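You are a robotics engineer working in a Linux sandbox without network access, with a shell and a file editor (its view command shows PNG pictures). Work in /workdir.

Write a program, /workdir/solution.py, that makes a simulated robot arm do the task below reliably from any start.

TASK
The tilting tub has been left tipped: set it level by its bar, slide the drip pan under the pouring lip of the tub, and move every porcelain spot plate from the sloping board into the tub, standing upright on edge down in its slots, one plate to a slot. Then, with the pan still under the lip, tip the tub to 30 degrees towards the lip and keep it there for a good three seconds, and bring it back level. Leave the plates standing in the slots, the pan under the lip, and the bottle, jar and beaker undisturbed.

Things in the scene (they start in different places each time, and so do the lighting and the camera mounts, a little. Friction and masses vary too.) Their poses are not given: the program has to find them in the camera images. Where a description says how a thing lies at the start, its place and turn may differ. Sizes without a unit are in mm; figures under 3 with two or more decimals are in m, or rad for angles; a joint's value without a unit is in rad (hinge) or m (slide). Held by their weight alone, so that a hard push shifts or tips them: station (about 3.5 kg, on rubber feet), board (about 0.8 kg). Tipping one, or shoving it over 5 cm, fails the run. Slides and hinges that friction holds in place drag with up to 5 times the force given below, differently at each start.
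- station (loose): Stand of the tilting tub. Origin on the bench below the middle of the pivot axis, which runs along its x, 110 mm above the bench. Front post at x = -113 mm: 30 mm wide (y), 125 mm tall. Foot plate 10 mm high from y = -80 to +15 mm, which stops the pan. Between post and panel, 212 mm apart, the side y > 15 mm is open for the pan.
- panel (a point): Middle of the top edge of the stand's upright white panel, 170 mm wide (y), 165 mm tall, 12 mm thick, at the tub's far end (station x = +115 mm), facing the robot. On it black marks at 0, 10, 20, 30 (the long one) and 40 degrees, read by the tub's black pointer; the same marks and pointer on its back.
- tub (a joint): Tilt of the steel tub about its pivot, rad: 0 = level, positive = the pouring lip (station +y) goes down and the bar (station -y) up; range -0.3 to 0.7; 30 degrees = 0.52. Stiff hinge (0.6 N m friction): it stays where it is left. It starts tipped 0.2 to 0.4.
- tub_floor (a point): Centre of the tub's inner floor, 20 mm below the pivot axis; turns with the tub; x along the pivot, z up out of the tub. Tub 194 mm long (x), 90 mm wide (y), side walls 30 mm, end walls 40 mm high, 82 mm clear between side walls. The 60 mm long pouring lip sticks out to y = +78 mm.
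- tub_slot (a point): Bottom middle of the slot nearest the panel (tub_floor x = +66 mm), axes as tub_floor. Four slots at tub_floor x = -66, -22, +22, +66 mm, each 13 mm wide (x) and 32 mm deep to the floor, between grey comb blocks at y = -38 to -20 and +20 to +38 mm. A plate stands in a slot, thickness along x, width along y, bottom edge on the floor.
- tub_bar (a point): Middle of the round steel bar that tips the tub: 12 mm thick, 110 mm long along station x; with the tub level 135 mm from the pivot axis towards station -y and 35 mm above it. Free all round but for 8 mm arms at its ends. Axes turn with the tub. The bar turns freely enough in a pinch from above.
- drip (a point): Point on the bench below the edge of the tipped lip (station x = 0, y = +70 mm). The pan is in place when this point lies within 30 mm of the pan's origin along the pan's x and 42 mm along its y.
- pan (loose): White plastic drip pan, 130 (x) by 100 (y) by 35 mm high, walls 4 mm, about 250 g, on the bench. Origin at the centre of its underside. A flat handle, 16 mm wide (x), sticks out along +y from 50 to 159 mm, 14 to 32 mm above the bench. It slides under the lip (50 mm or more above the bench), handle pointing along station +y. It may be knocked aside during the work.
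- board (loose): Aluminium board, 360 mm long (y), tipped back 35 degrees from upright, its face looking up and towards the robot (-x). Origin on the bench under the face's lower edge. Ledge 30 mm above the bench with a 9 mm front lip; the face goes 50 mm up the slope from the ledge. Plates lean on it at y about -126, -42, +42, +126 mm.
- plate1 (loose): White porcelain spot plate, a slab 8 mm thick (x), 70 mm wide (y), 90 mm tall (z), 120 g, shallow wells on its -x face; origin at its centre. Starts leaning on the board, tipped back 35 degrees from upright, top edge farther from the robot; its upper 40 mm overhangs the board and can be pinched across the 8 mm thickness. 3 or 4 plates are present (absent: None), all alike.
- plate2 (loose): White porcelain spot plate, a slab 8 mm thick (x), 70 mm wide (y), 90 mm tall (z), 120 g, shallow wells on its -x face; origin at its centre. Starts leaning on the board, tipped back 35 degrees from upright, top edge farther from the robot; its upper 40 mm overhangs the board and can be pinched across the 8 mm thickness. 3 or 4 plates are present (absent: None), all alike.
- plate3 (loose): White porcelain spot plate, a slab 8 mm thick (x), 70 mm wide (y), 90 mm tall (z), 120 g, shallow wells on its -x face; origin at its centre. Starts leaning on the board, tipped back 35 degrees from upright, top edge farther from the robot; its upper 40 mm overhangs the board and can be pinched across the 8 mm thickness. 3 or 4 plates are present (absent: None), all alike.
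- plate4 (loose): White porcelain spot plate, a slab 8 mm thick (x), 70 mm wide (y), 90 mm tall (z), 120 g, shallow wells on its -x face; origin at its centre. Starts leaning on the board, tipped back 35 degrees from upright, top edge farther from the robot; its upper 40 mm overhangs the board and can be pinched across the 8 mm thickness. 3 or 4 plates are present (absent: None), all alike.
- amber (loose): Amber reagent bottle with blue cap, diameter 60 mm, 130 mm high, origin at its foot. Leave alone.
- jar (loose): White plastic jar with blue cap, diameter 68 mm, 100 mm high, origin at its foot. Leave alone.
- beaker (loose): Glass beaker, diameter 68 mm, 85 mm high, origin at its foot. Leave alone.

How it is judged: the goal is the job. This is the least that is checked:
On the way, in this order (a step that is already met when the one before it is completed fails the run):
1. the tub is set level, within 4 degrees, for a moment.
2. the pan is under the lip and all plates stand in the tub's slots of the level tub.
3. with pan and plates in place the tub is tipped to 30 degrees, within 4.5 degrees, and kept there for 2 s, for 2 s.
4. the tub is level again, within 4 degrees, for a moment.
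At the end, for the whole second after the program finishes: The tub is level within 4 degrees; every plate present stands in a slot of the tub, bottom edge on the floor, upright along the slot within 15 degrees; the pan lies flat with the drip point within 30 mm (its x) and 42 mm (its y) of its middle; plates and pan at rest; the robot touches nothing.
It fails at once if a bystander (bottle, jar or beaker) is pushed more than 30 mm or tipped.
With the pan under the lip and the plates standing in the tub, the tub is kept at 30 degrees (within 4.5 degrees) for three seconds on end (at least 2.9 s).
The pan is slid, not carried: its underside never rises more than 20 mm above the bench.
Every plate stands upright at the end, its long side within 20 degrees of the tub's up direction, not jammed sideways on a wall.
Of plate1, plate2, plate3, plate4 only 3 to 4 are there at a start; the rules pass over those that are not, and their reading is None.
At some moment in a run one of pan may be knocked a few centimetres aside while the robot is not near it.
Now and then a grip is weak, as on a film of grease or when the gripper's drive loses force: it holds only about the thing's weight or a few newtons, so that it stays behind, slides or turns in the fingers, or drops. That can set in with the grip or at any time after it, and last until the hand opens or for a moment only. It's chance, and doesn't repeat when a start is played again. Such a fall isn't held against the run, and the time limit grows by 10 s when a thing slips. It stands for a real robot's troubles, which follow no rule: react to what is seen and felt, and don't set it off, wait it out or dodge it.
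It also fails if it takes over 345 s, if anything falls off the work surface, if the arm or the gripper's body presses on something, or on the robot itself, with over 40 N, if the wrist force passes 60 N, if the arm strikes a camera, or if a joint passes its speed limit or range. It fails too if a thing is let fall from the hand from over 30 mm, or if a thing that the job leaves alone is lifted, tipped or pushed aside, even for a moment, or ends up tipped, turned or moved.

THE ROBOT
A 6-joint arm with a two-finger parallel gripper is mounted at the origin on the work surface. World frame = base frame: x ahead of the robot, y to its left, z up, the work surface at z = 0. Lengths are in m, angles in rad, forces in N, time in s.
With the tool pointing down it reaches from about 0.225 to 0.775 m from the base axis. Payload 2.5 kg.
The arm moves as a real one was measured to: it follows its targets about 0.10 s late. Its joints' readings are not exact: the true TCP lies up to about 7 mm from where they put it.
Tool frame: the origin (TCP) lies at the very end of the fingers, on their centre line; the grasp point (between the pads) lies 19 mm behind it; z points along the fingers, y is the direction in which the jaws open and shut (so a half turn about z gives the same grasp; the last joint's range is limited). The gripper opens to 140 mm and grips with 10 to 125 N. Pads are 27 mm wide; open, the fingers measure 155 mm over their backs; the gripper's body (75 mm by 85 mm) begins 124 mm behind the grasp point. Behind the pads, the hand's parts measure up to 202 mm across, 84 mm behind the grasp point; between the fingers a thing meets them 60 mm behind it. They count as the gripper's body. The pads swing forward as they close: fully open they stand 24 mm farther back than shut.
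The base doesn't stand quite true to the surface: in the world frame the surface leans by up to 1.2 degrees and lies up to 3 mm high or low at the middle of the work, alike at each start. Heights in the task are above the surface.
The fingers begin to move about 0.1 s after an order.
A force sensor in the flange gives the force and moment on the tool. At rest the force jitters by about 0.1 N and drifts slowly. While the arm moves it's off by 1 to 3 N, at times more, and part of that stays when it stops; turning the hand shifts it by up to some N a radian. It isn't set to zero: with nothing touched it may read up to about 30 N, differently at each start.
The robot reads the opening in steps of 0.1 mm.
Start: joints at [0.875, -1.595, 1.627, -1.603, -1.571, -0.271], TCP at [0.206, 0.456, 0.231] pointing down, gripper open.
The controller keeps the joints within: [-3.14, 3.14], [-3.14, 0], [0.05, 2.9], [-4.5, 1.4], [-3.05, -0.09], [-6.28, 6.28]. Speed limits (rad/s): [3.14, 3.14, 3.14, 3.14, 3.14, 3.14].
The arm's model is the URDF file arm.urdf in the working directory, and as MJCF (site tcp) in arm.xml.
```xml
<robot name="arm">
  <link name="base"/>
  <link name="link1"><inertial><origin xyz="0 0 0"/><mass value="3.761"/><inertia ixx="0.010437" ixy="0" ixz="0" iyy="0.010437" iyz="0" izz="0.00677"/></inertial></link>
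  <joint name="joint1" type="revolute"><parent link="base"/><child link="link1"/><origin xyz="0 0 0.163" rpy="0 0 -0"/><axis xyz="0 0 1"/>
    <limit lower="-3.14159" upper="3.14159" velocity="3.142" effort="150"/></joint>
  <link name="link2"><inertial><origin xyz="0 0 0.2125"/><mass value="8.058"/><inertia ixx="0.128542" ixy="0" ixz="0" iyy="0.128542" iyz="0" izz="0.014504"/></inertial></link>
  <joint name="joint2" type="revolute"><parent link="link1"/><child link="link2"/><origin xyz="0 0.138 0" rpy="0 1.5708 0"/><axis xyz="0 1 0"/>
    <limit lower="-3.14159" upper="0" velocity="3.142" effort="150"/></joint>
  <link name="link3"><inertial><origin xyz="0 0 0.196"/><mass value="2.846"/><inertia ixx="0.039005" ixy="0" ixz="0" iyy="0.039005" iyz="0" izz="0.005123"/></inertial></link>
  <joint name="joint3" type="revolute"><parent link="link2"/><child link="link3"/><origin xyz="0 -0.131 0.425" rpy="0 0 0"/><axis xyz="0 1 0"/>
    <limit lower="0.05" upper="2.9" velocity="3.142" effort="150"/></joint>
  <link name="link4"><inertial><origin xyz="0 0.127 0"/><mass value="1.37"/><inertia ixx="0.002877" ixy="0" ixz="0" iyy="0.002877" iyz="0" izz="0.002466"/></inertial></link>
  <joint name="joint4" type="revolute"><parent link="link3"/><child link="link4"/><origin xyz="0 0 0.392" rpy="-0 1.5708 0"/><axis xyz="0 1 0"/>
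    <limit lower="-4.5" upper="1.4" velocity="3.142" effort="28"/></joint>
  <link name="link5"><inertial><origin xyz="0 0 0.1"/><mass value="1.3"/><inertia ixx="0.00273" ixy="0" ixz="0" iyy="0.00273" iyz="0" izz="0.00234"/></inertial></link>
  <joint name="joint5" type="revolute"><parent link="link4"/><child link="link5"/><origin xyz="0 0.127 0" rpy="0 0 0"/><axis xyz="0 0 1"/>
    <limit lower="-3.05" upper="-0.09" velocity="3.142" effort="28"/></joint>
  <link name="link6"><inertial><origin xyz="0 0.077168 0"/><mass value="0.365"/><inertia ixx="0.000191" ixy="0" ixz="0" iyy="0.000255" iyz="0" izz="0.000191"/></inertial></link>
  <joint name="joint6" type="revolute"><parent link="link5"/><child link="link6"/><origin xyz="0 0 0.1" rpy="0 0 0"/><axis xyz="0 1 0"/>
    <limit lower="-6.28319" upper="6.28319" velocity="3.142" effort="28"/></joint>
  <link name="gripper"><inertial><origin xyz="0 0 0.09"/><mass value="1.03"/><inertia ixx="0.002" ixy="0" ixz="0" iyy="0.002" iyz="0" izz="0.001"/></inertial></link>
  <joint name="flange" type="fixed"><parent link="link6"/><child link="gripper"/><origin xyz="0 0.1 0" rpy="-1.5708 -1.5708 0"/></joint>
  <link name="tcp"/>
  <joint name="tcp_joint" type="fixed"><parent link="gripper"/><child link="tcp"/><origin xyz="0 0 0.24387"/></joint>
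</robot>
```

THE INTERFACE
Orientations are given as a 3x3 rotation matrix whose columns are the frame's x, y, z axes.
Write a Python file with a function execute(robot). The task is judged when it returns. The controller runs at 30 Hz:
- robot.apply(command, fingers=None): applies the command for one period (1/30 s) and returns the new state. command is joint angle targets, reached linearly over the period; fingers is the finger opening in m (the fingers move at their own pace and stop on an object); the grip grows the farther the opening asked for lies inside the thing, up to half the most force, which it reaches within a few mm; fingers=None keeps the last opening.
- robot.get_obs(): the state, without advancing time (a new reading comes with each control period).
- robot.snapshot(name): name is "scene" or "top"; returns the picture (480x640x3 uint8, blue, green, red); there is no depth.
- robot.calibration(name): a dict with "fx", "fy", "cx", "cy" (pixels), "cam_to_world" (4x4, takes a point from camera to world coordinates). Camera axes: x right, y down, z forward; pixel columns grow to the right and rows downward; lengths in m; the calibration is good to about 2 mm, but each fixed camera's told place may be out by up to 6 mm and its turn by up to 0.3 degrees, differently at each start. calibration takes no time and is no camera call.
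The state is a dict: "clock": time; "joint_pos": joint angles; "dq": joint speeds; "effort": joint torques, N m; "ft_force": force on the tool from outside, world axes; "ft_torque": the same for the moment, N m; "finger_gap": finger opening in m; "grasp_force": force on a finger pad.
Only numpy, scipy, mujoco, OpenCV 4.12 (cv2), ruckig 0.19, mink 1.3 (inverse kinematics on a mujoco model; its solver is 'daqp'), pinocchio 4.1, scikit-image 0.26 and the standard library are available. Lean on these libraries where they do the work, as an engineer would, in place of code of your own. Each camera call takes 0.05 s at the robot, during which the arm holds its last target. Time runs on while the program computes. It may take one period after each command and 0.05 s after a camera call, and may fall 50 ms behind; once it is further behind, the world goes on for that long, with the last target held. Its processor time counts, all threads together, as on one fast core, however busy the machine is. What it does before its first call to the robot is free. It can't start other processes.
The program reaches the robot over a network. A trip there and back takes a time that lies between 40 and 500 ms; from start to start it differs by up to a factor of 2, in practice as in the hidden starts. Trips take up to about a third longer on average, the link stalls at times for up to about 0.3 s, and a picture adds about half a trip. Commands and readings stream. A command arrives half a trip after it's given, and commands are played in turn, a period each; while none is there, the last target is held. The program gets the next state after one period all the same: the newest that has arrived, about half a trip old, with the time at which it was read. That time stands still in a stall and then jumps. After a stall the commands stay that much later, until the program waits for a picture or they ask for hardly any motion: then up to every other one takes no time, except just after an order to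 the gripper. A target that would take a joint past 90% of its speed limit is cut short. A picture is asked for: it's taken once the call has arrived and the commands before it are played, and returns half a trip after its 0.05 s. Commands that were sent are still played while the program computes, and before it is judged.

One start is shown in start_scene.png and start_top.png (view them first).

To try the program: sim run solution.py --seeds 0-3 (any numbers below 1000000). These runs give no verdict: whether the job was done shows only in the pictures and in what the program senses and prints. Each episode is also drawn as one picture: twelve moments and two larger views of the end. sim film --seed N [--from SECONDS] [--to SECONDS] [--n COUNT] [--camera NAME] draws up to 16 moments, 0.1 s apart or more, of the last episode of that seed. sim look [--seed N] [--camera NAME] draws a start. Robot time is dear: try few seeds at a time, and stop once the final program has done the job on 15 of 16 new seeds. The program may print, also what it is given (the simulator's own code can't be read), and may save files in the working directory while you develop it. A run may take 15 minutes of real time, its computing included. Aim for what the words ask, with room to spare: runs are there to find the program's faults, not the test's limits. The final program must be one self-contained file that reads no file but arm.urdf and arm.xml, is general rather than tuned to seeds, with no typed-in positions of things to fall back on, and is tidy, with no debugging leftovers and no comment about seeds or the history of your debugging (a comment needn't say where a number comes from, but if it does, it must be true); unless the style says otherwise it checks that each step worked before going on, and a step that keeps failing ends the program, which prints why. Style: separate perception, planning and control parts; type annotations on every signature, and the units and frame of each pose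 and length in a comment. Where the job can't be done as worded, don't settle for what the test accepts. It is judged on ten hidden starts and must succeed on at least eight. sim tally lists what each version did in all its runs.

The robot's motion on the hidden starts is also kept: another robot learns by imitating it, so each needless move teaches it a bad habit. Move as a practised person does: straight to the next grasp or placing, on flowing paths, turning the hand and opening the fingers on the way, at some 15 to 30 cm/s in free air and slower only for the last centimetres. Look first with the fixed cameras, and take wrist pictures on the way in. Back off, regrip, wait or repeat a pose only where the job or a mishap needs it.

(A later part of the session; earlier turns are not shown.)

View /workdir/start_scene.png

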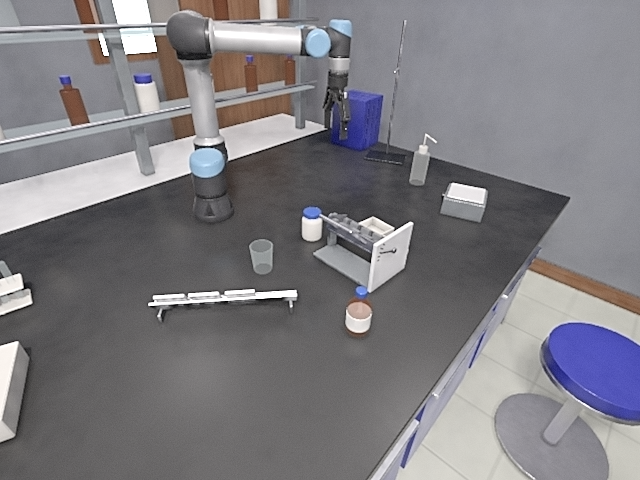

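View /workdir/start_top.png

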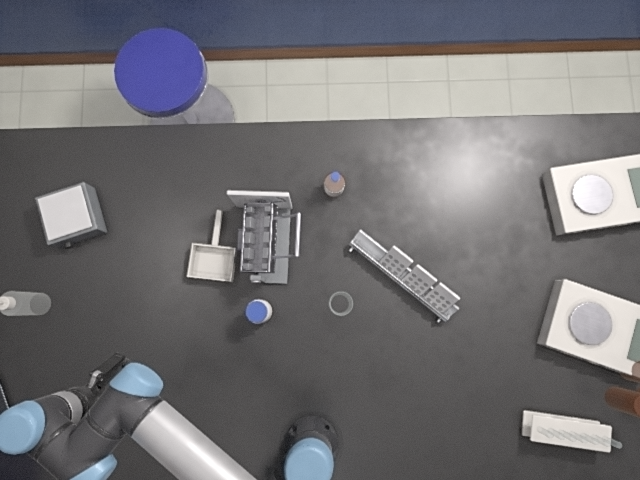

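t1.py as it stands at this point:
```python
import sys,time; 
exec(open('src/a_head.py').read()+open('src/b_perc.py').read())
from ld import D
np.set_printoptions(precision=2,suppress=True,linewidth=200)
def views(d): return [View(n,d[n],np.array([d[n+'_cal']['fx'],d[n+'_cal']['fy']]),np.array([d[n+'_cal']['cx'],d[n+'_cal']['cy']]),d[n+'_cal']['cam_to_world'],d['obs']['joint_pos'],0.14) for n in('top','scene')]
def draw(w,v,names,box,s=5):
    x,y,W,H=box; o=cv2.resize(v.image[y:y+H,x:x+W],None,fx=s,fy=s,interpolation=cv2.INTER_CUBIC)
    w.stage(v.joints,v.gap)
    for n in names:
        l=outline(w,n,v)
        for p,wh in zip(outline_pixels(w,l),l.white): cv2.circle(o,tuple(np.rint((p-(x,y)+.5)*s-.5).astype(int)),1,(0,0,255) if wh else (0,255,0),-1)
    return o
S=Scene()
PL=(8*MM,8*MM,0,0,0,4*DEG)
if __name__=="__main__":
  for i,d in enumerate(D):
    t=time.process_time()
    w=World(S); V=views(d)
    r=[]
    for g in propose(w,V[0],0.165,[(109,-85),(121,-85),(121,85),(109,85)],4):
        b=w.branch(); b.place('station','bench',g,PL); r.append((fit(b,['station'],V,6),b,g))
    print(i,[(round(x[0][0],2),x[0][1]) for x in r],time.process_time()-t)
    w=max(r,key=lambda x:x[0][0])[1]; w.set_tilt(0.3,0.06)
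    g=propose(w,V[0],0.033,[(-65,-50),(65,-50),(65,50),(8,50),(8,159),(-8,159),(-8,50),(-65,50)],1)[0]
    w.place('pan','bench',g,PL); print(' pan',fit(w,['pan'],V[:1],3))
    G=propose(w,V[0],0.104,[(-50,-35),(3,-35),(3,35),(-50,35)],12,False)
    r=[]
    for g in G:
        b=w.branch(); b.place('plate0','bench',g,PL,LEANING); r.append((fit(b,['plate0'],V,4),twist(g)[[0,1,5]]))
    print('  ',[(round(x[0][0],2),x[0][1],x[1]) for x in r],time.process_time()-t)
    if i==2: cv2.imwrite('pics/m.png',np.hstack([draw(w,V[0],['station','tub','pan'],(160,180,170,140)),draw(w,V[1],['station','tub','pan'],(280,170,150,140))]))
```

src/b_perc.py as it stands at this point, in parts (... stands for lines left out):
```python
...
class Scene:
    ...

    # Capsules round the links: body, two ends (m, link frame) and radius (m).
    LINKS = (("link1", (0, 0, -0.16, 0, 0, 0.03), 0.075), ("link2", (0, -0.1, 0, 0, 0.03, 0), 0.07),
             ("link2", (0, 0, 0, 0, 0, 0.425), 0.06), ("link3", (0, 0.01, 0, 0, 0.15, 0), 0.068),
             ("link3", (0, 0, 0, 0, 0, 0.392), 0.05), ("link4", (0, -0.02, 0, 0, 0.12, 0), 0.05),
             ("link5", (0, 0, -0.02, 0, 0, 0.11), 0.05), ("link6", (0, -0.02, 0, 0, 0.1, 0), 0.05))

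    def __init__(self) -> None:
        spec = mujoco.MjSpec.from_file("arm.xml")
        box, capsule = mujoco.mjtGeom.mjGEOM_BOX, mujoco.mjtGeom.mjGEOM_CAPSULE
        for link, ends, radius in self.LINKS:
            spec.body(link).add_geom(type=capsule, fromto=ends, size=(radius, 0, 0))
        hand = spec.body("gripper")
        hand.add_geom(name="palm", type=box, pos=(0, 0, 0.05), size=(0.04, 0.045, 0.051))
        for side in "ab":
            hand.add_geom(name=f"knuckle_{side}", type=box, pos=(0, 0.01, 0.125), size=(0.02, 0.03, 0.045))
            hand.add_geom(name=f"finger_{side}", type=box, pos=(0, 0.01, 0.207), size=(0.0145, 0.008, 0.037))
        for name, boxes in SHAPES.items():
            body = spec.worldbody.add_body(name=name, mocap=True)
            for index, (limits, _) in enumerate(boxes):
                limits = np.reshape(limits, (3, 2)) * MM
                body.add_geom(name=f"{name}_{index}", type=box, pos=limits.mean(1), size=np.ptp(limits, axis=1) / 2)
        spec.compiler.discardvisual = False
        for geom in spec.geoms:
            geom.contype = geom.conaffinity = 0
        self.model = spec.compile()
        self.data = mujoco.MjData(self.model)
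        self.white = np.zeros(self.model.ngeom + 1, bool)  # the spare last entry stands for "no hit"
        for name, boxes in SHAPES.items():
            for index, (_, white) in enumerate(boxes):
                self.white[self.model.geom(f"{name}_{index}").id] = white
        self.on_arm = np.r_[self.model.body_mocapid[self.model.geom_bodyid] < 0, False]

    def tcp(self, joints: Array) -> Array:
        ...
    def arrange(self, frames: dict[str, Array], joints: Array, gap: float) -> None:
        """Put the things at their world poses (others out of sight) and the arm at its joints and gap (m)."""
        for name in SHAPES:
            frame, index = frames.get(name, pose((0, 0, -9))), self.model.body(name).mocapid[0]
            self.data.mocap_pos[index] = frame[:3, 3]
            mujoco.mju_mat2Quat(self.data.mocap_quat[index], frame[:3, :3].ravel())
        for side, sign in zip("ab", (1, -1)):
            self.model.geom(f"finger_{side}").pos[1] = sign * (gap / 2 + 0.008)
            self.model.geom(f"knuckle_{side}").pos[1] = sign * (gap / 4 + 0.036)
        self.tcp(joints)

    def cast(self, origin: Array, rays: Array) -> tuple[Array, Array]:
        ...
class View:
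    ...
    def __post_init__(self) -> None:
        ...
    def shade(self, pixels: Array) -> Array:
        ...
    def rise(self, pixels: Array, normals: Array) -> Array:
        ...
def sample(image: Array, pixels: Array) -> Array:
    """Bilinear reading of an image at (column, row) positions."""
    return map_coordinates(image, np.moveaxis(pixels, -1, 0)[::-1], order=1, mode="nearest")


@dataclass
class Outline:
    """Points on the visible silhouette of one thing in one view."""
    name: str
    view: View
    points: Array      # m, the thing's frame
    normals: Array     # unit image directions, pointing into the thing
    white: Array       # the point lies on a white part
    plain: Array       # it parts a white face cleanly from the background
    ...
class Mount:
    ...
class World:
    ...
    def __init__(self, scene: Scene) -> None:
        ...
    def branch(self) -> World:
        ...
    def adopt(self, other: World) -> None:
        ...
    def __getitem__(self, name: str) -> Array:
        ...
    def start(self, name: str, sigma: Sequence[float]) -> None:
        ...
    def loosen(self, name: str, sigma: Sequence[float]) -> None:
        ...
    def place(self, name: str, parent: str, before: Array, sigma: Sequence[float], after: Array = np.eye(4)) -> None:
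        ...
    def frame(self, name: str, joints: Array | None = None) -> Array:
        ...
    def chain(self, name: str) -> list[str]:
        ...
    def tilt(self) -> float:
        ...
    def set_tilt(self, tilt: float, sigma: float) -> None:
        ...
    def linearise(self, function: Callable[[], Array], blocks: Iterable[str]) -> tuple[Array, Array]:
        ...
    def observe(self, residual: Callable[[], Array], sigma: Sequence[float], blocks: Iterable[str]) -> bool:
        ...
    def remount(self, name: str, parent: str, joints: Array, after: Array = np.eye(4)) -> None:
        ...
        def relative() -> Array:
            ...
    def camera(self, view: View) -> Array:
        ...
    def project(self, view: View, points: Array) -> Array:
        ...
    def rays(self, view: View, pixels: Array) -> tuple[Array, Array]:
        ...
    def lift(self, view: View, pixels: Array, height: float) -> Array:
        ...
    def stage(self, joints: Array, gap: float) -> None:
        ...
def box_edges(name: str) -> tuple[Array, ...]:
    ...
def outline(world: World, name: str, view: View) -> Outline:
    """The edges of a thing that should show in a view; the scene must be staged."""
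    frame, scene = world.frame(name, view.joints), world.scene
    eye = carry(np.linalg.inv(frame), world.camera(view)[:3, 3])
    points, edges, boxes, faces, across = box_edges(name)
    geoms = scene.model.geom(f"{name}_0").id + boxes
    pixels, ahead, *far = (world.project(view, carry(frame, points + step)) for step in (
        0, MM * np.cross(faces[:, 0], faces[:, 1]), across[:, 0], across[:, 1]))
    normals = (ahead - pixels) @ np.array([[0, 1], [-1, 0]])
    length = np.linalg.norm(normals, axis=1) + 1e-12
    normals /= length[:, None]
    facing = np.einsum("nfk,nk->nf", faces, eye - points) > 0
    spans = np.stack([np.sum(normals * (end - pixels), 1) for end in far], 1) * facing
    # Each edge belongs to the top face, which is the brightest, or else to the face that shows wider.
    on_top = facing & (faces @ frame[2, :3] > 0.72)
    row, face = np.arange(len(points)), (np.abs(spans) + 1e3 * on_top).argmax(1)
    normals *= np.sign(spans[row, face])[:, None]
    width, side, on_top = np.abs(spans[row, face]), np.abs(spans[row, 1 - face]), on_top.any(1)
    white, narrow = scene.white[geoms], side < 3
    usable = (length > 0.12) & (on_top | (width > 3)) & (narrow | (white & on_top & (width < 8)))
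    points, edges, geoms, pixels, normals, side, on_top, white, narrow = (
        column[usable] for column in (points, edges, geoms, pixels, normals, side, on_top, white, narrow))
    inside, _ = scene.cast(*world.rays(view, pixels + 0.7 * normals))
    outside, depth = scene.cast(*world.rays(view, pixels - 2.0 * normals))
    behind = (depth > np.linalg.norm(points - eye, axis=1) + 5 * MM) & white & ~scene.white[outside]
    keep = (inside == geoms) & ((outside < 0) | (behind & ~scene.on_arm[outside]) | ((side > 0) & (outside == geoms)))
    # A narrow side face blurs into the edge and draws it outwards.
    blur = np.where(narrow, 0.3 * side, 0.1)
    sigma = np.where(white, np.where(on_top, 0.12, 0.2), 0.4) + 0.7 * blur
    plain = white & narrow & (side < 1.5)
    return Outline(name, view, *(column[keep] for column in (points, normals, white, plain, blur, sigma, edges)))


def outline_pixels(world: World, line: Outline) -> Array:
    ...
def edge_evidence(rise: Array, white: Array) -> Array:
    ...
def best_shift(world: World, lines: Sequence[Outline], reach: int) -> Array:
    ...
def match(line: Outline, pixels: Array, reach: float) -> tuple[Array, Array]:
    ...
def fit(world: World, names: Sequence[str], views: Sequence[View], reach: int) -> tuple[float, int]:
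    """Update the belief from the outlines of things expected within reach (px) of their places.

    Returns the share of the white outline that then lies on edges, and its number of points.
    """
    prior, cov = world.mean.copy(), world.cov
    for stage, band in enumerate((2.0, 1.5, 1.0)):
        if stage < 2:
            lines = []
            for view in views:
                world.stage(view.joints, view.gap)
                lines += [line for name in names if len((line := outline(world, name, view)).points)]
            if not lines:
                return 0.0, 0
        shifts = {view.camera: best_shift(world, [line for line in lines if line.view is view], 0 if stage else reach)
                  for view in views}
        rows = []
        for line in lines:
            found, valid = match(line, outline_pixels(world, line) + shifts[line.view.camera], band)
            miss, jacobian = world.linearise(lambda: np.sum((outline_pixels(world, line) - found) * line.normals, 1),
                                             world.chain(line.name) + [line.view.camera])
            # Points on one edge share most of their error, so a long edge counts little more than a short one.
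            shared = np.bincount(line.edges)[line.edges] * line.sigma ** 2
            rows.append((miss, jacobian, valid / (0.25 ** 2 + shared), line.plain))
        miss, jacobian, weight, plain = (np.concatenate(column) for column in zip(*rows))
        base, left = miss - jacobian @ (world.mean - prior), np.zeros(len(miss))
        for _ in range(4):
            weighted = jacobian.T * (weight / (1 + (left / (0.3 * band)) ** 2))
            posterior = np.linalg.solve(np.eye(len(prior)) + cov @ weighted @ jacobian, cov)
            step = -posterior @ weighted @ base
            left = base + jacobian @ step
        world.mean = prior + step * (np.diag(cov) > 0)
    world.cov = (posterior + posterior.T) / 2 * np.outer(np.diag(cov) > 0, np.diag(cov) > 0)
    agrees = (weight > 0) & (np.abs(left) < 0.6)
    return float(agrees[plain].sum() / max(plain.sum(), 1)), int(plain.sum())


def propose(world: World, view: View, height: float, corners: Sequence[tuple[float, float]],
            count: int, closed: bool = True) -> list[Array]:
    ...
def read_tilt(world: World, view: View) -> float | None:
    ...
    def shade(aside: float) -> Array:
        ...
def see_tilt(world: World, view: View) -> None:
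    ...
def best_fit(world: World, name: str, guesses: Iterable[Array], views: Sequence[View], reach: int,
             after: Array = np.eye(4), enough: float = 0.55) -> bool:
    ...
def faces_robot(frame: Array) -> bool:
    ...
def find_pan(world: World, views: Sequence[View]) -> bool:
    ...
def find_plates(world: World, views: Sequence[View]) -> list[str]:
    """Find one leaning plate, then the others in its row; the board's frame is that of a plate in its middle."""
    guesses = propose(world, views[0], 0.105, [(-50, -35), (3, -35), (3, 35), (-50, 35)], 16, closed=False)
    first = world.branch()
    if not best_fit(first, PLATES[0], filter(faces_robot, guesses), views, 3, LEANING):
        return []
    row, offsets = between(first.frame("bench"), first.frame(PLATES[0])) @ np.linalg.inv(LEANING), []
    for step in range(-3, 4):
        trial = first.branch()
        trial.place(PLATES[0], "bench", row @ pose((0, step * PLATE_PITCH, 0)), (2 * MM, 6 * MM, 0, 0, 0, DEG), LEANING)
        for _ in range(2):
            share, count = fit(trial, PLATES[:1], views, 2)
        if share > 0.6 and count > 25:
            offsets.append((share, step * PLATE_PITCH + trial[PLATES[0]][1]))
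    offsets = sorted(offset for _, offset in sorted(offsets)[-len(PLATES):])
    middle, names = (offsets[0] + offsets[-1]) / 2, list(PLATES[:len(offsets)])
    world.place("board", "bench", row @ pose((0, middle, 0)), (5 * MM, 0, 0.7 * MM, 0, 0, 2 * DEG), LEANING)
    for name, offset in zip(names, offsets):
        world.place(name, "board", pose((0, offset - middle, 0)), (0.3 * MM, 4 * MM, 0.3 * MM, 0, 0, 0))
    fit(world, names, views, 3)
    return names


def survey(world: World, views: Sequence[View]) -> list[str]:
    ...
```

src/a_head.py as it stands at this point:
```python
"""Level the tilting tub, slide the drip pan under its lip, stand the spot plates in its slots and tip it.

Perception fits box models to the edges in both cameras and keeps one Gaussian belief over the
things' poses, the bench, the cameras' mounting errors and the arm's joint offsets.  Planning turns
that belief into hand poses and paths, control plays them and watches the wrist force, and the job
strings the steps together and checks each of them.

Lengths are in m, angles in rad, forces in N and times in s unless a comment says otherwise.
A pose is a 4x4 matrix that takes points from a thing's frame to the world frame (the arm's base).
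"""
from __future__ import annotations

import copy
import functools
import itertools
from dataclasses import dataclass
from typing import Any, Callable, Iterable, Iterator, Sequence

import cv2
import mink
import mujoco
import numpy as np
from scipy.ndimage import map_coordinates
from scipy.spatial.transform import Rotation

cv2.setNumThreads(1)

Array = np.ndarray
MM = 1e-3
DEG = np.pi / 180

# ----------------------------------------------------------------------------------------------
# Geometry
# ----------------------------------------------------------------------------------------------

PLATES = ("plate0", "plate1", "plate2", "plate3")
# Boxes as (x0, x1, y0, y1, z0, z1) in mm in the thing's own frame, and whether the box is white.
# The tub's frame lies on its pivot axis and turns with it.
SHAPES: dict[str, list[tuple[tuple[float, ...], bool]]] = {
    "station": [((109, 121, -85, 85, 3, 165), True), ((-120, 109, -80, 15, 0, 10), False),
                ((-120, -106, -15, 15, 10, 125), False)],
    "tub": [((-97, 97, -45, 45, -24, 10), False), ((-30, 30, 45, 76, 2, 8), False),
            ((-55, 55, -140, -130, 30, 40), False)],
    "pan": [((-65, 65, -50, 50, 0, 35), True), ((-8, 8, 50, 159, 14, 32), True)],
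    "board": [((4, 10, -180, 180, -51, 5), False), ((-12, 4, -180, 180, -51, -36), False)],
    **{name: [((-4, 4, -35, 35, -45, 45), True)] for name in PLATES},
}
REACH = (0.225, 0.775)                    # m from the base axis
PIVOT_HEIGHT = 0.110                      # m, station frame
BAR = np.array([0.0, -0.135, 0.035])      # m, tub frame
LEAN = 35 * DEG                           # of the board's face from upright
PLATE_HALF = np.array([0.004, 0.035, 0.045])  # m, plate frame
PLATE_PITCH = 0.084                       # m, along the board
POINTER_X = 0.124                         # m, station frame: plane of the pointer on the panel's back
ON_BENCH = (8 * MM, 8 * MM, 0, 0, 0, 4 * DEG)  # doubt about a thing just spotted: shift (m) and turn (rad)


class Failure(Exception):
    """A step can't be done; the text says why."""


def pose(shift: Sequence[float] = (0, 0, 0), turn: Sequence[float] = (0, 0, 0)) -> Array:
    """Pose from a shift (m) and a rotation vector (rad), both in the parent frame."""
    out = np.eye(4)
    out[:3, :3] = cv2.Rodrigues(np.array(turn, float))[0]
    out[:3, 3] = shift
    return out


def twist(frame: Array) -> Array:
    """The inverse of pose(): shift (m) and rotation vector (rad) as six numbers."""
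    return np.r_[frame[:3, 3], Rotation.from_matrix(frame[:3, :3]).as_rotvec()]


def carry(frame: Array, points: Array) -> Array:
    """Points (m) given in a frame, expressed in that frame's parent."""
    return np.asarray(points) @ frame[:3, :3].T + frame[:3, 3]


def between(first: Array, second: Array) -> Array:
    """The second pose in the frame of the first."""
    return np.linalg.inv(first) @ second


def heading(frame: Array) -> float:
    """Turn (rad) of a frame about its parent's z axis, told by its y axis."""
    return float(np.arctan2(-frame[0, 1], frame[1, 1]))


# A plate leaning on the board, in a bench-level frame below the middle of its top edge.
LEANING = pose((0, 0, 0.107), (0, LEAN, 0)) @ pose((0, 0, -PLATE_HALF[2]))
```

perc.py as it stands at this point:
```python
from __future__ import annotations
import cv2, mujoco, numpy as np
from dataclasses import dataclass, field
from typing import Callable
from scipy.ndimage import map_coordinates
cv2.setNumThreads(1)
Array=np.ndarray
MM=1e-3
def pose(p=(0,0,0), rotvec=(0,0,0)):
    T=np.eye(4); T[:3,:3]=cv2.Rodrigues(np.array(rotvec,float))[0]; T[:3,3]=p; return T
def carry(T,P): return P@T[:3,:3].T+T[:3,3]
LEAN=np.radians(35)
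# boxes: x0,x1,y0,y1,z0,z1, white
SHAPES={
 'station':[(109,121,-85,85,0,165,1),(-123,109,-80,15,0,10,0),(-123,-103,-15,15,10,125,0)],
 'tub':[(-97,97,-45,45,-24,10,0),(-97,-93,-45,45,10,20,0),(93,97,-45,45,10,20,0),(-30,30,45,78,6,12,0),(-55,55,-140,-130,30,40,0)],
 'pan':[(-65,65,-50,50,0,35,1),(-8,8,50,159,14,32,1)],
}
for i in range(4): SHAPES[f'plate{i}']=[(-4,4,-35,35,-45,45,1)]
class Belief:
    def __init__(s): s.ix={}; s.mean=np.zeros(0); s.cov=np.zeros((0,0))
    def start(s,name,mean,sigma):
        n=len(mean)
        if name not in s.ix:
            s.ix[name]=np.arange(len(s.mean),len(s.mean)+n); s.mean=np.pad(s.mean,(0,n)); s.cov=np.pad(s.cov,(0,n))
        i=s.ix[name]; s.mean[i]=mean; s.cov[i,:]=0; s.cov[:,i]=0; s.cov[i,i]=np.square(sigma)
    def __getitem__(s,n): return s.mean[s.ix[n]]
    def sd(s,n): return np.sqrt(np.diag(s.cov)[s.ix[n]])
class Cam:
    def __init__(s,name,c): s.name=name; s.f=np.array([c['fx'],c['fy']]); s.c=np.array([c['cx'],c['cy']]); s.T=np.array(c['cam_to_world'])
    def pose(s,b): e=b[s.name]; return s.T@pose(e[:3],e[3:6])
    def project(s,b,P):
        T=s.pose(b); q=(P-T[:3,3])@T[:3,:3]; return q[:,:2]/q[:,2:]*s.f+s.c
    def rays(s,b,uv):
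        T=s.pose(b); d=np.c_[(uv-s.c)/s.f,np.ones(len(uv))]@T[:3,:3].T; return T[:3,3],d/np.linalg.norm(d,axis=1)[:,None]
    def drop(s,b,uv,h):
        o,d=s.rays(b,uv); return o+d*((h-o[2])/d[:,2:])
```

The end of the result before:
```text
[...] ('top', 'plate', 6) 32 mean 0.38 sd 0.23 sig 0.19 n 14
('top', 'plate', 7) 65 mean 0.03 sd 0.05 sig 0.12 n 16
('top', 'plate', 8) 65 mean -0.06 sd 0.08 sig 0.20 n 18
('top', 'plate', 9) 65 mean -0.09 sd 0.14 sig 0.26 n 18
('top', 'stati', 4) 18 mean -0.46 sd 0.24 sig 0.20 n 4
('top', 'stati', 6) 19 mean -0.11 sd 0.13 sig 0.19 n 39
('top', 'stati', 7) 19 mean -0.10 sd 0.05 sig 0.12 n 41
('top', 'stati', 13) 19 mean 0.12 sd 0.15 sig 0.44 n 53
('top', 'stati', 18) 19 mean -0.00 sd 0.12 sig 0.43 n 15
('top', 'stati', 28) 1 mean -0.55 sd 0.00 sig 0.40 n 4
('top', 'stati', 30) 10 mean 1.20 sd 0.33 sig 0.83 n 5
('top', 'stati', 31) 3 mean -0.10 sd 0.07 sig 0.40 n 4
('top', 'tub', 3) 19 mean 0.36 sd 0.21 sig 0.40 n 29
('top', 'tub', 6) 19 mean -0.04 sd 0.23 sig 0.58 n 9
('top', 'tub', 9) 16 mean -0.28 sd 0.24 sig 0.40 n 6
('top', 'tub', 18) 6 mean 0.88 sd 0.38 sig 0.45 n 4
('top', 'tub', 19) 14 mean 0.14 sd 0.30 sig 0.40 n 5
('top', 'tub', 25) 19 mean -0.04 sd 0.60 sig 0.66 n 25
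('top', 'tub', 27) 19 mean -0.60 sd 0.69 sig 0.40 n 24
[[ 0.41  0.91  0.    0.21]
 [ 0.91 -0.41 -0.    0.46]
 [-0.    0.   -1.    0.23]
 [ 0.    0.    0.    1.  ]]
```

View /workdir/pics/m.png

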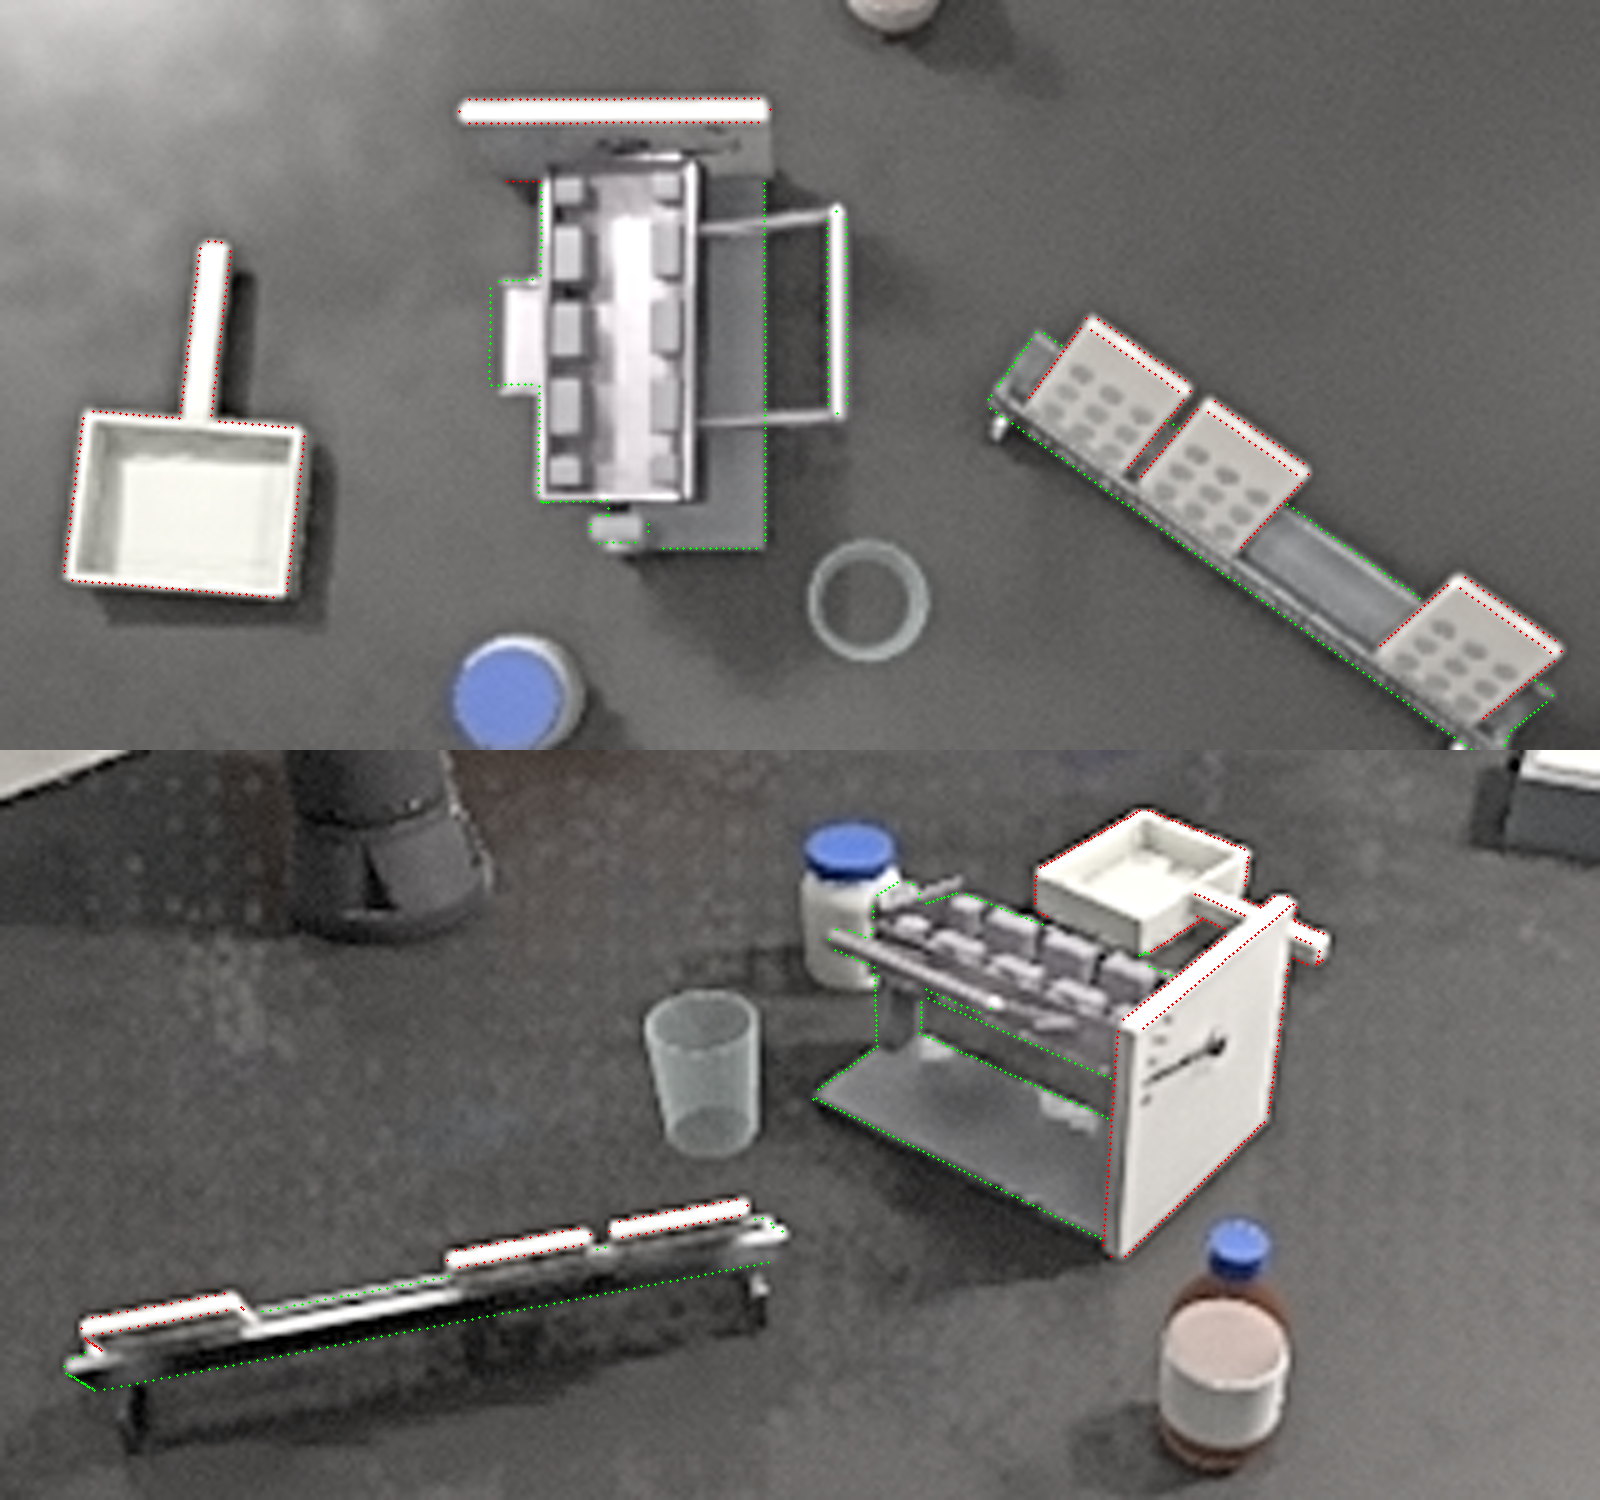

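```bash
cd /workdir; python - <<'E'
s=open('src/b_perc.py').read()
a=s.index('    row, offsets = between(first'); b=s.index('    middle, names =')
s=s[:a]+'''    found, view = first.frame(PLATES[0]), views[0]
    row = between(first.frame("bench"), found) @ np.linalg.inv(LEANING)
    first.stage(view.joints, view.gap)
    line, slides = outline(first, PLATES[0], view), np.arange(-0.28, 0.28, MM)
    pixels = first.project(view, carry(found, line.points + np.outer(slides, (0, 1, 0))[:, None]))
    score, offsets = edge_evidence(view.rise(pixels, line.normals), True).mean(1), []
    enough = 0.55 * score[np.abs(slides) < 3 * MM].max()
    while len(offsets) < len(PLATES) and score.max() > enough:
        offsets.append(slides[score.argmax()])
        score[np.abs(slides - offsets[-1]) < 2 * PLATE_HALF[1]] = 0
    offsets.sort()
'''+s[b:]
s=s.replace("plain = white & narrow & (side < 1.5)","plain = white * (side < 1.5) * np.where(on_top, 1.0, 0.3)")
s=s.replace("float(agrees[plain].sum() / max(plain.sum(), 1)), int(plain.sum())","float(agrees @ plain / max(plain.sum(), 1e-9)), int(np.count_nonzero(plain))")
s=s.replace("# it parts a white face cleanly from the background","# 0 to 1: how surely the edge shows in any light")
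s=s.replace('''        for side in "ab":
            hand.add_geom(name=f"knuckle_{side}", type=box, pos=(0, 0.01, 0.125), size=(0.02, 0.03, 0.045))
            hand.add_geom(name=f"finger_{side}", type=box, pos=(0, 0.01, 0.207), size=(0.0145, 0.008, 0.037))
''','''        for side, (index, (near, far, width, depth, _)) in itertools.product((1, -1), enumerate(self.FINGER)):
            hand.add_geom(name=f"finger{side}_{index}", type=box, pos=(0, side * width / 2, (near + far) / 2),
                          size=(depth / 2, width / 2, (far - near) / 2))
''')
s=s.replace('''        for side, sign in zip("ab", (1, -1)):
            self.model.geom(f"finger_{side}").pos[1] = sign * (gap / 2 + 0.008)
            self.model.geom(f"knuckle_{side}").pos[1] = sign * (gap / 4 + 0.036)
''','''        for side, (index, (_, _, width, _, share)) in itertools.product((1, -1), enumerate(self.FINGER)):
            self.model.geom(f"finger{side}_{index}").pos[1] = side * (width + share * gap) / 2
''')
s=s.replace('''
    def __init__(self) -> None:
        spec''','''    # A finger as a stack of boxes: from and to along the gripper's z, width (y) and depth (x), all m,
    # and the share of the finger's travel that the box makes.
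    FINGER = ((0.205, 0.244, 0.010, 0.027, 1.0), (0.185, 0.205, 0.022, 0.027, 1.0), (0.150, 0.185, 0.042, 0.036, 1.0),
              (0.115, 0.150, 0.054, 0.038, 0.65), (0.060, 0.115, 0.064, 0.038, 0.3))

    def __init__(self) -> None:
        spec''',1)
s=s.replace("size=(0.04, 0.045, 0.051)","size=(0.0375, 0.0425, 0.051)")
open('src/b_perc.py','w').write(s)
s=open('src/a_head.py').read()
s=s.replace('(-30, 30, 45, 76, 2, 8)','(-33, 33, 45, 78, -24, -10)').replace('PLATE_PITCH = 0.084                       # m, along the board\n','')
s=s.replace("from scipy.ndimage import map_coordinates","from scipy.ndimage import convolve1d, map_coordinates").replace("import Rotation","import Rotation, Slerp")
open('src/a_head.py','w').write(s)
E
cat > src/c_plan.py <<'E'
# ----------------------------------------------------------------------------------------------
# Planning
# ----------------------------------------------------------------------------------------------

PERIOD = 1 / 30          # s
CRUISE = 0.27            # m/s in free air
TURN_RATE = 1.3          # rad/s of the hand
DOWN = pose(turn=(np.pi, 0, 0))   # hand pointing down a frame's z axis, jaws along its y
QUARTER = pose(turn=(0, 0, np.pi / 2))
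HALF = pose(turn=(0, 0, np.pi))


@dataclass
class Stop:
    """A waypoint: world pose of the TCP, speed towards it (m/s) and finger opening on arrival (m)."""
    frame: Array
    speed: float = CRUISE
    gap: float | None = None


def smooth_path(start: Array, gap: float, stops: Sequence[Stop], blend: float = 0.45) -> list[tuple[Array, float]]:
    """World TCP poses and openings (m), one a period, along straight legs with corners rounded over blend (s)."""
    frames, gaps, times = [start], [gap], [0.0]
    for stop in stops:
        step = twist(between(frames[-1], stop.frame))
        times.append(times[-1] + max(np.linalg.norm(step[:3]) / stop.speed, np.linalg.norm(step[3:]) / TURN_RATE, PERIOD))
        frames.append(stop.frame)
        gaps.append(gaps[-1] if stop.gap is None else stop.gap)
    frames, half = np.array(frames), int(blend / PERIOD / 2)
    clock = np.clip(np.arange(1 - half, np.ceil(times[-1] / PERIOD) + half + 1) * PERIOD, 0, times[-1])
    turns = Slerp(times, Rotation.from_matrix(frames[:, :3, :3]))(clock).as_quat()
    turns[1:] *= np.cumprod(np.sign(np.sum(turns[1:] * turns[:-1], 1)))[:, None]
    track = np.c_[turns, np.array([np.interp(clock, times, frames[:, axis, 3]) for axis in range(3)]).T]
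    window = np.hanning(2 * half + 3)[1:-1] ** 0.5
    track = convolve1d(track, window / window.sum(), axis=0, mode="nearest")
    path = np.tile(np.eye(4), (len(clock), 1, 1))
    path[:, :3, :3], path[:, :3, 3] = Rotation.from_quat(track[:, :4]).as_matrix(), track[:, 4:]
    return list(zip(path, np.interp(clock, times, gaps)))


def nearest_turn(grasp: Array, present: Array) -> Array:
    """The grasp or its half-turned twin, whichever needs less turning from the present pose."""
    return max((grasp, grasp @ HALF), key=lambda frame: np.trace(between(present, frame)[:3, :3]))


def backed(frame: Array, distance: float) -> Array:
    """A TCP pose drawn back along the fingers by a distance (m)."""
    return frame @ pose((0, 0, -distance))


def raised(frame: Array, height: float) -> Array:
    """A world pose moved straight up by a height (m)."""
    return pose((0, 0, height)) @ frame


def bar_grasp(world: World, tilt: float) -> Array:
    """World TCP pose that pinches the bar from above with the tub at a tilt (rad)."""
    bar = carry(pose((0, 0, PIVOT_HEIGHT), (-tilt, 0, 0)), BAR)
    return world.frame("station") @ pose(bar - (0, 0, 0.022)) @ DOWN


E
cat > src/d_ctrl.py <<'E'
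# ----------------------------------------------------------------------------------------------
# Control
# ----------------------------------------------------------------------------------------------

class Arm:
    """Streams TCP poses to the robot, making up for the joint offsets that the belief holds."""

    def __init__(self, robot: Any, world: World, solver: Solver) -> None:
        self.robot, self.world, self.solver = robot, world, solver
        self.state = robot.get_obs()
        self.command = np.array(self.state["joint_pos"])   # rad
        self.gap = float(self.state["finger_gap"])          # m, last opening asked for

    @property
    def target(self) -> Array:
        """World pose that the TCP was last sent to."""
        return self.world.frame("hand", self.command)

    @property
    def reading(self) -> Array:
        """World pose of the TCP by the newest joint readings."""
        return self.world.frame("hand", self.state["joint_pos"])

    @property
    def force(self) -> Array:
        """Wrist force (N, world axes), with the sensor's unknown offset."""
        return np.array(self.state["ft_force"])

    def send(self, frame: Array | None = None, gap: float | None = None) -> None:
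        """One control period towards a world TCP pose and an opening (m); None keeps the last."""
        if frame is not None:
            offsets = self.world["joints"]
            self.command = self.solver.solve(frame, self.command + offsets, 2) - offsets
        self.gap = self.gap if gap is None else float(gap)
        self.state = self.robot.apply(self.command, fingers=self.gap)

    def move(self, *stops: Stop, blend: float = 0.45) -> None:
        for frame, gap in smooth_path(self.target, self.gap, stops, blend):
            self.send(frame, gap)

    def wait(self, duration: float, gap: float | None = None) -> None:
        for _ in range(round(duration / PERIOD)):
            self.send(gap=gap)

    def look(self, *cameras: str) -> list[View]:
        views = []
        for camera in cameras:
            image, told = self.robot.snapshot(camera), self.robot.calibration(camera)
            self.state = self.robot.get_obs()
            views.append(View(camera, image, np.array([told["fx"], told["fy"]]), np.array([told["cx"], told["cy"]]),
                              np.array(told["cam_to_world"]), np.array(self.state["joint_pos"]), self.state["finger_gap"]))
        return views


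E
cat >> src/c_plan.py <<'E'
class Solver:
    """Inverse kinematics within the joint ranges."""

    def __init__(self) -> None:
        model = mujoco.MjModel.from_xml_path("arm.xml")
        self.configuration = mink.Configuration(model)
        self.task = mink.FrameTask("tcp", "site", position_cost=1.0, orientation_cost=0.3, lm_damping=1e-3)
        self.limits = [mink.ConfigurationLimit(model, min_distance_from_limits=0.03)]

    def solve(self, frame: Array, joints: Array, rounds: int) -> Array:
        """Joint angles (rad), near the given ones, that put the TCP at a world pose."""
        self.configuration.update(joints)
        self.task.set_target(mink.SE3.from_matrix(frame))
        for _ in range(rounds):
            speed = mink.solve_ik(self.configuration, [self.task], 1.0, "daqp", damping=1e-6, limits=self.limits)
            self.configuration.integrate_inplace(speed, 1.0)
        return self.configuration.q.copy()


E
cat > src/z_log.py <<'E'


# ---- development harness ----
import pickle, time, traceback, os
_exec = execute
class Spy:
    def __init__(s, r): s.r=r; s.log=[]; s.pics=[]; s.notes=[]; s.o=None
    def apply(s,c,fingers=None):
        o=s.r.apply(c,fingers=fingers); s.o=o; s.log.append((np.array(c),fingers,o)); return o
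    def get_obs(s): s.o=s.r.get_obs(); return s.o
    def snapshot(s,n):
        i=s.r.snapshot(n); s.pics.append((n,i,s.r.calibration(n),s.r.get_obs(),len(s.log))); return i
    def calibration(s,n): return s.r.calibration(n)
SPY=None
def note(*a):
    np.set_printoptions(precision=2,suppress=True,linewidth=200)
    print('[%.1f]'%SPY.o['clock'],*[round(x,3) if isinstance(x,float) else x for x in a]); SPY.notes.append((len(SPY.log),a))
def execute(robot):
    global SPY
    SPY=Spy(robot)
    try: _exec(SPY)
    except Exception: print(traceback.format_exc())
    fn=f"/workdir/data/r_{int(time.time()*10)%10**6}_{os.getpid()%1000}.pkl"
    pickle.dump(dict(log=SPY.log,pics=SPY.pics,notes=SPY.notes),open(fn,'wb')); print(fn)
E
cat > src/x1.py <<'E'
def execute(robot):
    world=World(Scene()); arm=Arm(robot,world,Solver())
    V=arm.look('top','scene'); note('pics'); plates=survey(world,V); arm.wait(.1); note(plates,world.tilt/DEG)
    t0=world.tilt
    g=nearest_turn(bar_grasp(world,t0),arm.target); flip=between(bar_grasp(world,t0),g)
    arm.move(Stop(raised(g,0.07),gap=0.045),Stop(g,0.1))
    arm.wait(.5); arm.look('top','scene'); note('close')
    for x in np.arange(0.045,0.0115,-0.0005): arm.send(gap=x)
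    arm.wait(.7); note('wiggle')
    for d in (0.0015,-0.0015,0):
        arm.move(Stop(g@pose((0,d,0)),0.005)); arm.wait(.5); note(d,arm.force)
    arm.wait(.7,0.005); note('turn')
    arm.move(*[Stop(bar_grasp(world,t)@flip,0.04) for t in np.linspace(t0,0,6)[1:]]); arm.wait(.5)
    V=arm.look('top','scene'); note('tilt',read_tilt(world,V[1])/DEG)
    arm.move(*[Stop(bar_grasp(world,t)@flip,0.04) for t in np.linspace(0,30*DEG,8)[1:]]); arm.wait(.5)
    V=arm.look('top','scene'); note('tilt',read_tilt(world,V[1])/DEG)
    arm.wait(.7,0.04)
    V=arm.look('top','scene'); note('tilt',read_tilt(world,V[1])/DEG)
E
cat > pl.py <<'E'
import sys,pickle,numpy as np,cv2
exec(open('src/a_head.py').read()+open('src/b_perc.py').read())
S=Scene()
def plot(fn,t0=None,t1=None,W=1500,H=150):
    d=pickle.load(open(fn,'rb')); L=d['log']
    t=np.array([o['clock'] for _,_,o in L]); m=(t>=(t0 or 0))&(t<=(t1 or 1e9))
    F=np.array([o['ft_force'] for _,_,o in L]); F-=F[m][0]
    P=np.array([S.tcp(o['joint_pos'])[:3,3] for _,_,o in L]); C=np.array([S.tcp(c)[:3,3] for c,_,o in L])
    rows=[('F',F),('gap mm',np.array([[o['finger_gap']*1e3,f*1e3] for _,f,o in L]).clip(0,50)),('grip',np.array([[o['grasp_force']] for _,_,o in L])),('pos mm',(P-P[m][-1])*1e3),('speed',np.linalg.norm(np.diff(C,axis=0,prepend=C[:1]),axis=1)[:,None]*30)]
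    out=[]
    for n,Y in rows:
        h=H*2 if n=='F' else H
        im=np.full((h,W,3),255,np.uint8); Y=Y[m]; tt=t[m]; lo,hi=Y.min(),Y.max()+1e-6
        X=lambda x:(50+(x-tt[0])/(tt[-1]-tt[0])*(W-60))
        for s in np.arange(np.ceil(tt[0]),tt[-1],1 if tt[-1]-tt[0]<35 else 5): cv2.line(im,(int(X(s)),0),(int(X(s)),h),(225,)*3); cv2.putText(im,'%d'%s,(int(X(s)),h-2),0,.35,(0,0,0))
        for v in np.linspace(lo,hi,5): y=int(h-12-(v-lo)/(hi-lo)*(h-24)); cv2.line(im,(50,y),(W,y),(235,)*3); cv2.putText(im,'%.2f'%v,(0,y),0,.35,(0,0,0))
        for k in range(Y.shape[1]): cv2.polylines(im,[np.c_[X(tt),h-12-(Y[:,k]-lo)/(hi-lo)*(h-24)].astype(np.int32)],False,[(0,0,255),(0,160,0),(255,0,0)][k],1,cv2.LINE_AA)
        cv2.putText(im,n,(60,12),0,.45,(0,0,0)); out.append(im)
    return np.vstack(out)
if __name__=='__main__':
    ims=[]
    for a in sys.argv[1:]:
        p=a.split(':'); ims.append(plot(p[0],*map(float,p[1:]),H=130 if len(sys.argv)>2 else 180))
    cv2.imwrite('pics/p.png',np.vstack(ims))
E
export OMP_NUM_THREADS=1 OPENBLAS_NUM_THREADS=1; python t2.py | head -20 | cut -c1-110,190-
cat src/a_head.py src/b_perc.py src/c_plan.py src/d_ctrl.py src/x1.py src/z_log.py > dev.py; time sim run dev.py --seeds 0-1
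```

```text
0 t 4.47 4 tilt 15.4 14.5 [-1.54  1.29  0.27] [-125.0, -45.0, 38.0, 125.0] pan [-106.65  181.02  -98.6 ] st [5209)
1 t 2.69 4 tilt 20.8 20.4 [1.14 1.13 0.4 ] [-126.0, -42.0, 38.0, 125.0] pan [-180.    157.17  -91.22] st [574.)
2 t 2.90 3 tilt 13.2 12.8 [-0.4   0.83  0.2 ] [-126.0, 45.0, 125.0] pan [-92.97 267.1  -94.98] st [552.82  90.
3 only 2 plates can be found
4 t 1.93 3 tilt 16.1 18.4 [-0.46  1.11  0.42] [-86.0, -3.0, 85.0] pan [-73.95 146.46 -82.87] st [569.44 143.3 
5 t 2.77 3 tilt 12.8 12.0 [-0.95  0.9   0.42] [-84.0, -2.0, 84.0] pan [-127.04  284.7   -77.44] st [583.48 105
6 t 3.43 3 tilt 21.9 22.1 [-0.04  0.96  0.13] [-126.0, -36.0, 127.0] pan [-31.92 271.2  -90.28] st [543.73 103
7 t 3.06 3 tilt 16.1 13.9 [-0.66  0.81  0.43] [-127.0, 43.0, 127.0] pan [-121.94  157.61  -93.7 ] st [587.29 1
8 t 1.50 4 tilt 21.4 20.1 [-1.1   0.76  0.17] [-126.0, -38.0, 44.0, 126.0] pan [ -62.89  258.58 -106.6 ] st [5181)
9 t 1.27 4 tilt 20.3 19.7 [-0.37  1.15  0.24] [-128.0, -40.0, 39.0, 128.0] pan [-16.58 196.07 -84.37] st [560.)
10 t 2.00 4 tilt 15.8 16.3 [-0.25  1.04 -0.02] [-124.0, -40.0, 38.0, 123.0] pan [-145.13  226.97  -82.98] st [ 202)
11 t 1.44 3 tilt 13.5 12.6 [-0.59  0.85  0.39] [-127.0, -45.0, 126.0] pan [-126.37  301.17  -74.1 ] st [501.89
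12 t 1.11 4 tilt 16.4 13.6 [-2.1   0.67  0.22] [-129.0, -42.0, 40.0, 129.0] pan [-112.95  176.01  -59.53] st [199)
13 t 2.09 4 tilt 13.2 12.6 [-0.82  0.86  0.09] [-129.0, -41.0, 43.0, 128.0] pan [-95.72 204.88 -90.54] st [5847)
14 t 1.44 3 tilt 19.8 17.7 [-0.57  0.99  0.09] [-85.0, -4.0, 85.0] pan [-99.33 145.79 -93.25] st [545.61 162.2
15 t 1.80 3 tilt 19.1 16.3 [-1.13  0.94  0.28] [-83.0, -6.0, 83.0] pan [-113.64  116.74  -82.35] st [564.74 16
16 t 2.57 4 tilt 19.3 16.2 [-1.64  1.05  0.33] [-127.0, -37.0, 42.0, 127.0] pan [-94.23 271.93 -94.09] st [5551)
17 t 1.23 3 tilt 14.3 13.4 [-1.01  1.1   0.24] [-127.0, -39.0, 127.0] pan [-88.51 235.76 -94.22] st [537.92  7
18 t 1.38 3 tilt 21.7 22.0 [-1.16  1.09  0.26] [-127.0, -39.0, 127.0] pan [-172.43  150.81  -91.96] st [592.68
19 t 2.00 3 tilt 15.0 12.7 [-2.16  0.85  0.45] [-84.0, -1.0, 84.0] pan [-66.13 226.23 -80.03] st [523.65  97.6
seed 0: ran (21.56 s, 0.84 s of it while the program computed)
  peaks (forces smoothed over 0.04 s; joint_speed as a share of its limit): {'wrist_N': 23.66, 'joint_speed': 0.2}
  printed:
    [0.4] pics
    [1.4] ['plate0', 'plate1', 'plate2', 'plate3'] 20.835
    [5.5] close
    [8.4] wiggle
    [9.6] 0.002 [  6.91 -11.22  -9.36]
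    [11.1] -0.002 [  6.85 -16.89  -7.6 ]
    [12.3] 0 [ 10.35 -11.46 -10.85]
    [13.0] turn
    [15.7] tilt 1.062
    [19.0] tilt 33.508
    [20.2] tilt 29.367
    /workdir/data/r_186754_981.pkl
seed 1: ran (20.86 s, 0.62 s of it while the program computed)
  peaks (forces smoothed over 0.04 s; joint_speed as a share of its limit): {'wrist_N': 16.81, 'joint_speed': 0.2}
  printed:
    [0.4] pics
    [1.2] ['plate0', 'plate1', 'plate2', 'plate3'] 15.339
    [5.2] close
    [8.1] wiggle
    [9.3] 0.002 [ -4.19 -12.96   0.11]
    [10.9] -0.002 [ -2.47 -20.21  -0.41]
    [12.1] 0 [ -3.34 -14.41  -0.63]
    [12.8] turn
    [15.1] tilt -0.7
    [18.3] tilt 33.402
    [19.5] tilt 31.574
    /workdir/data/r_186641_982.pkl
seed 0 drawn, picture: /workdir/pics/film_22_0.png
seed 1 drawn, picture: /workdir/pics/film_22_1.png
2 run

real	1m10.158s
user	0m0.038s
sys	0m0.022s
```

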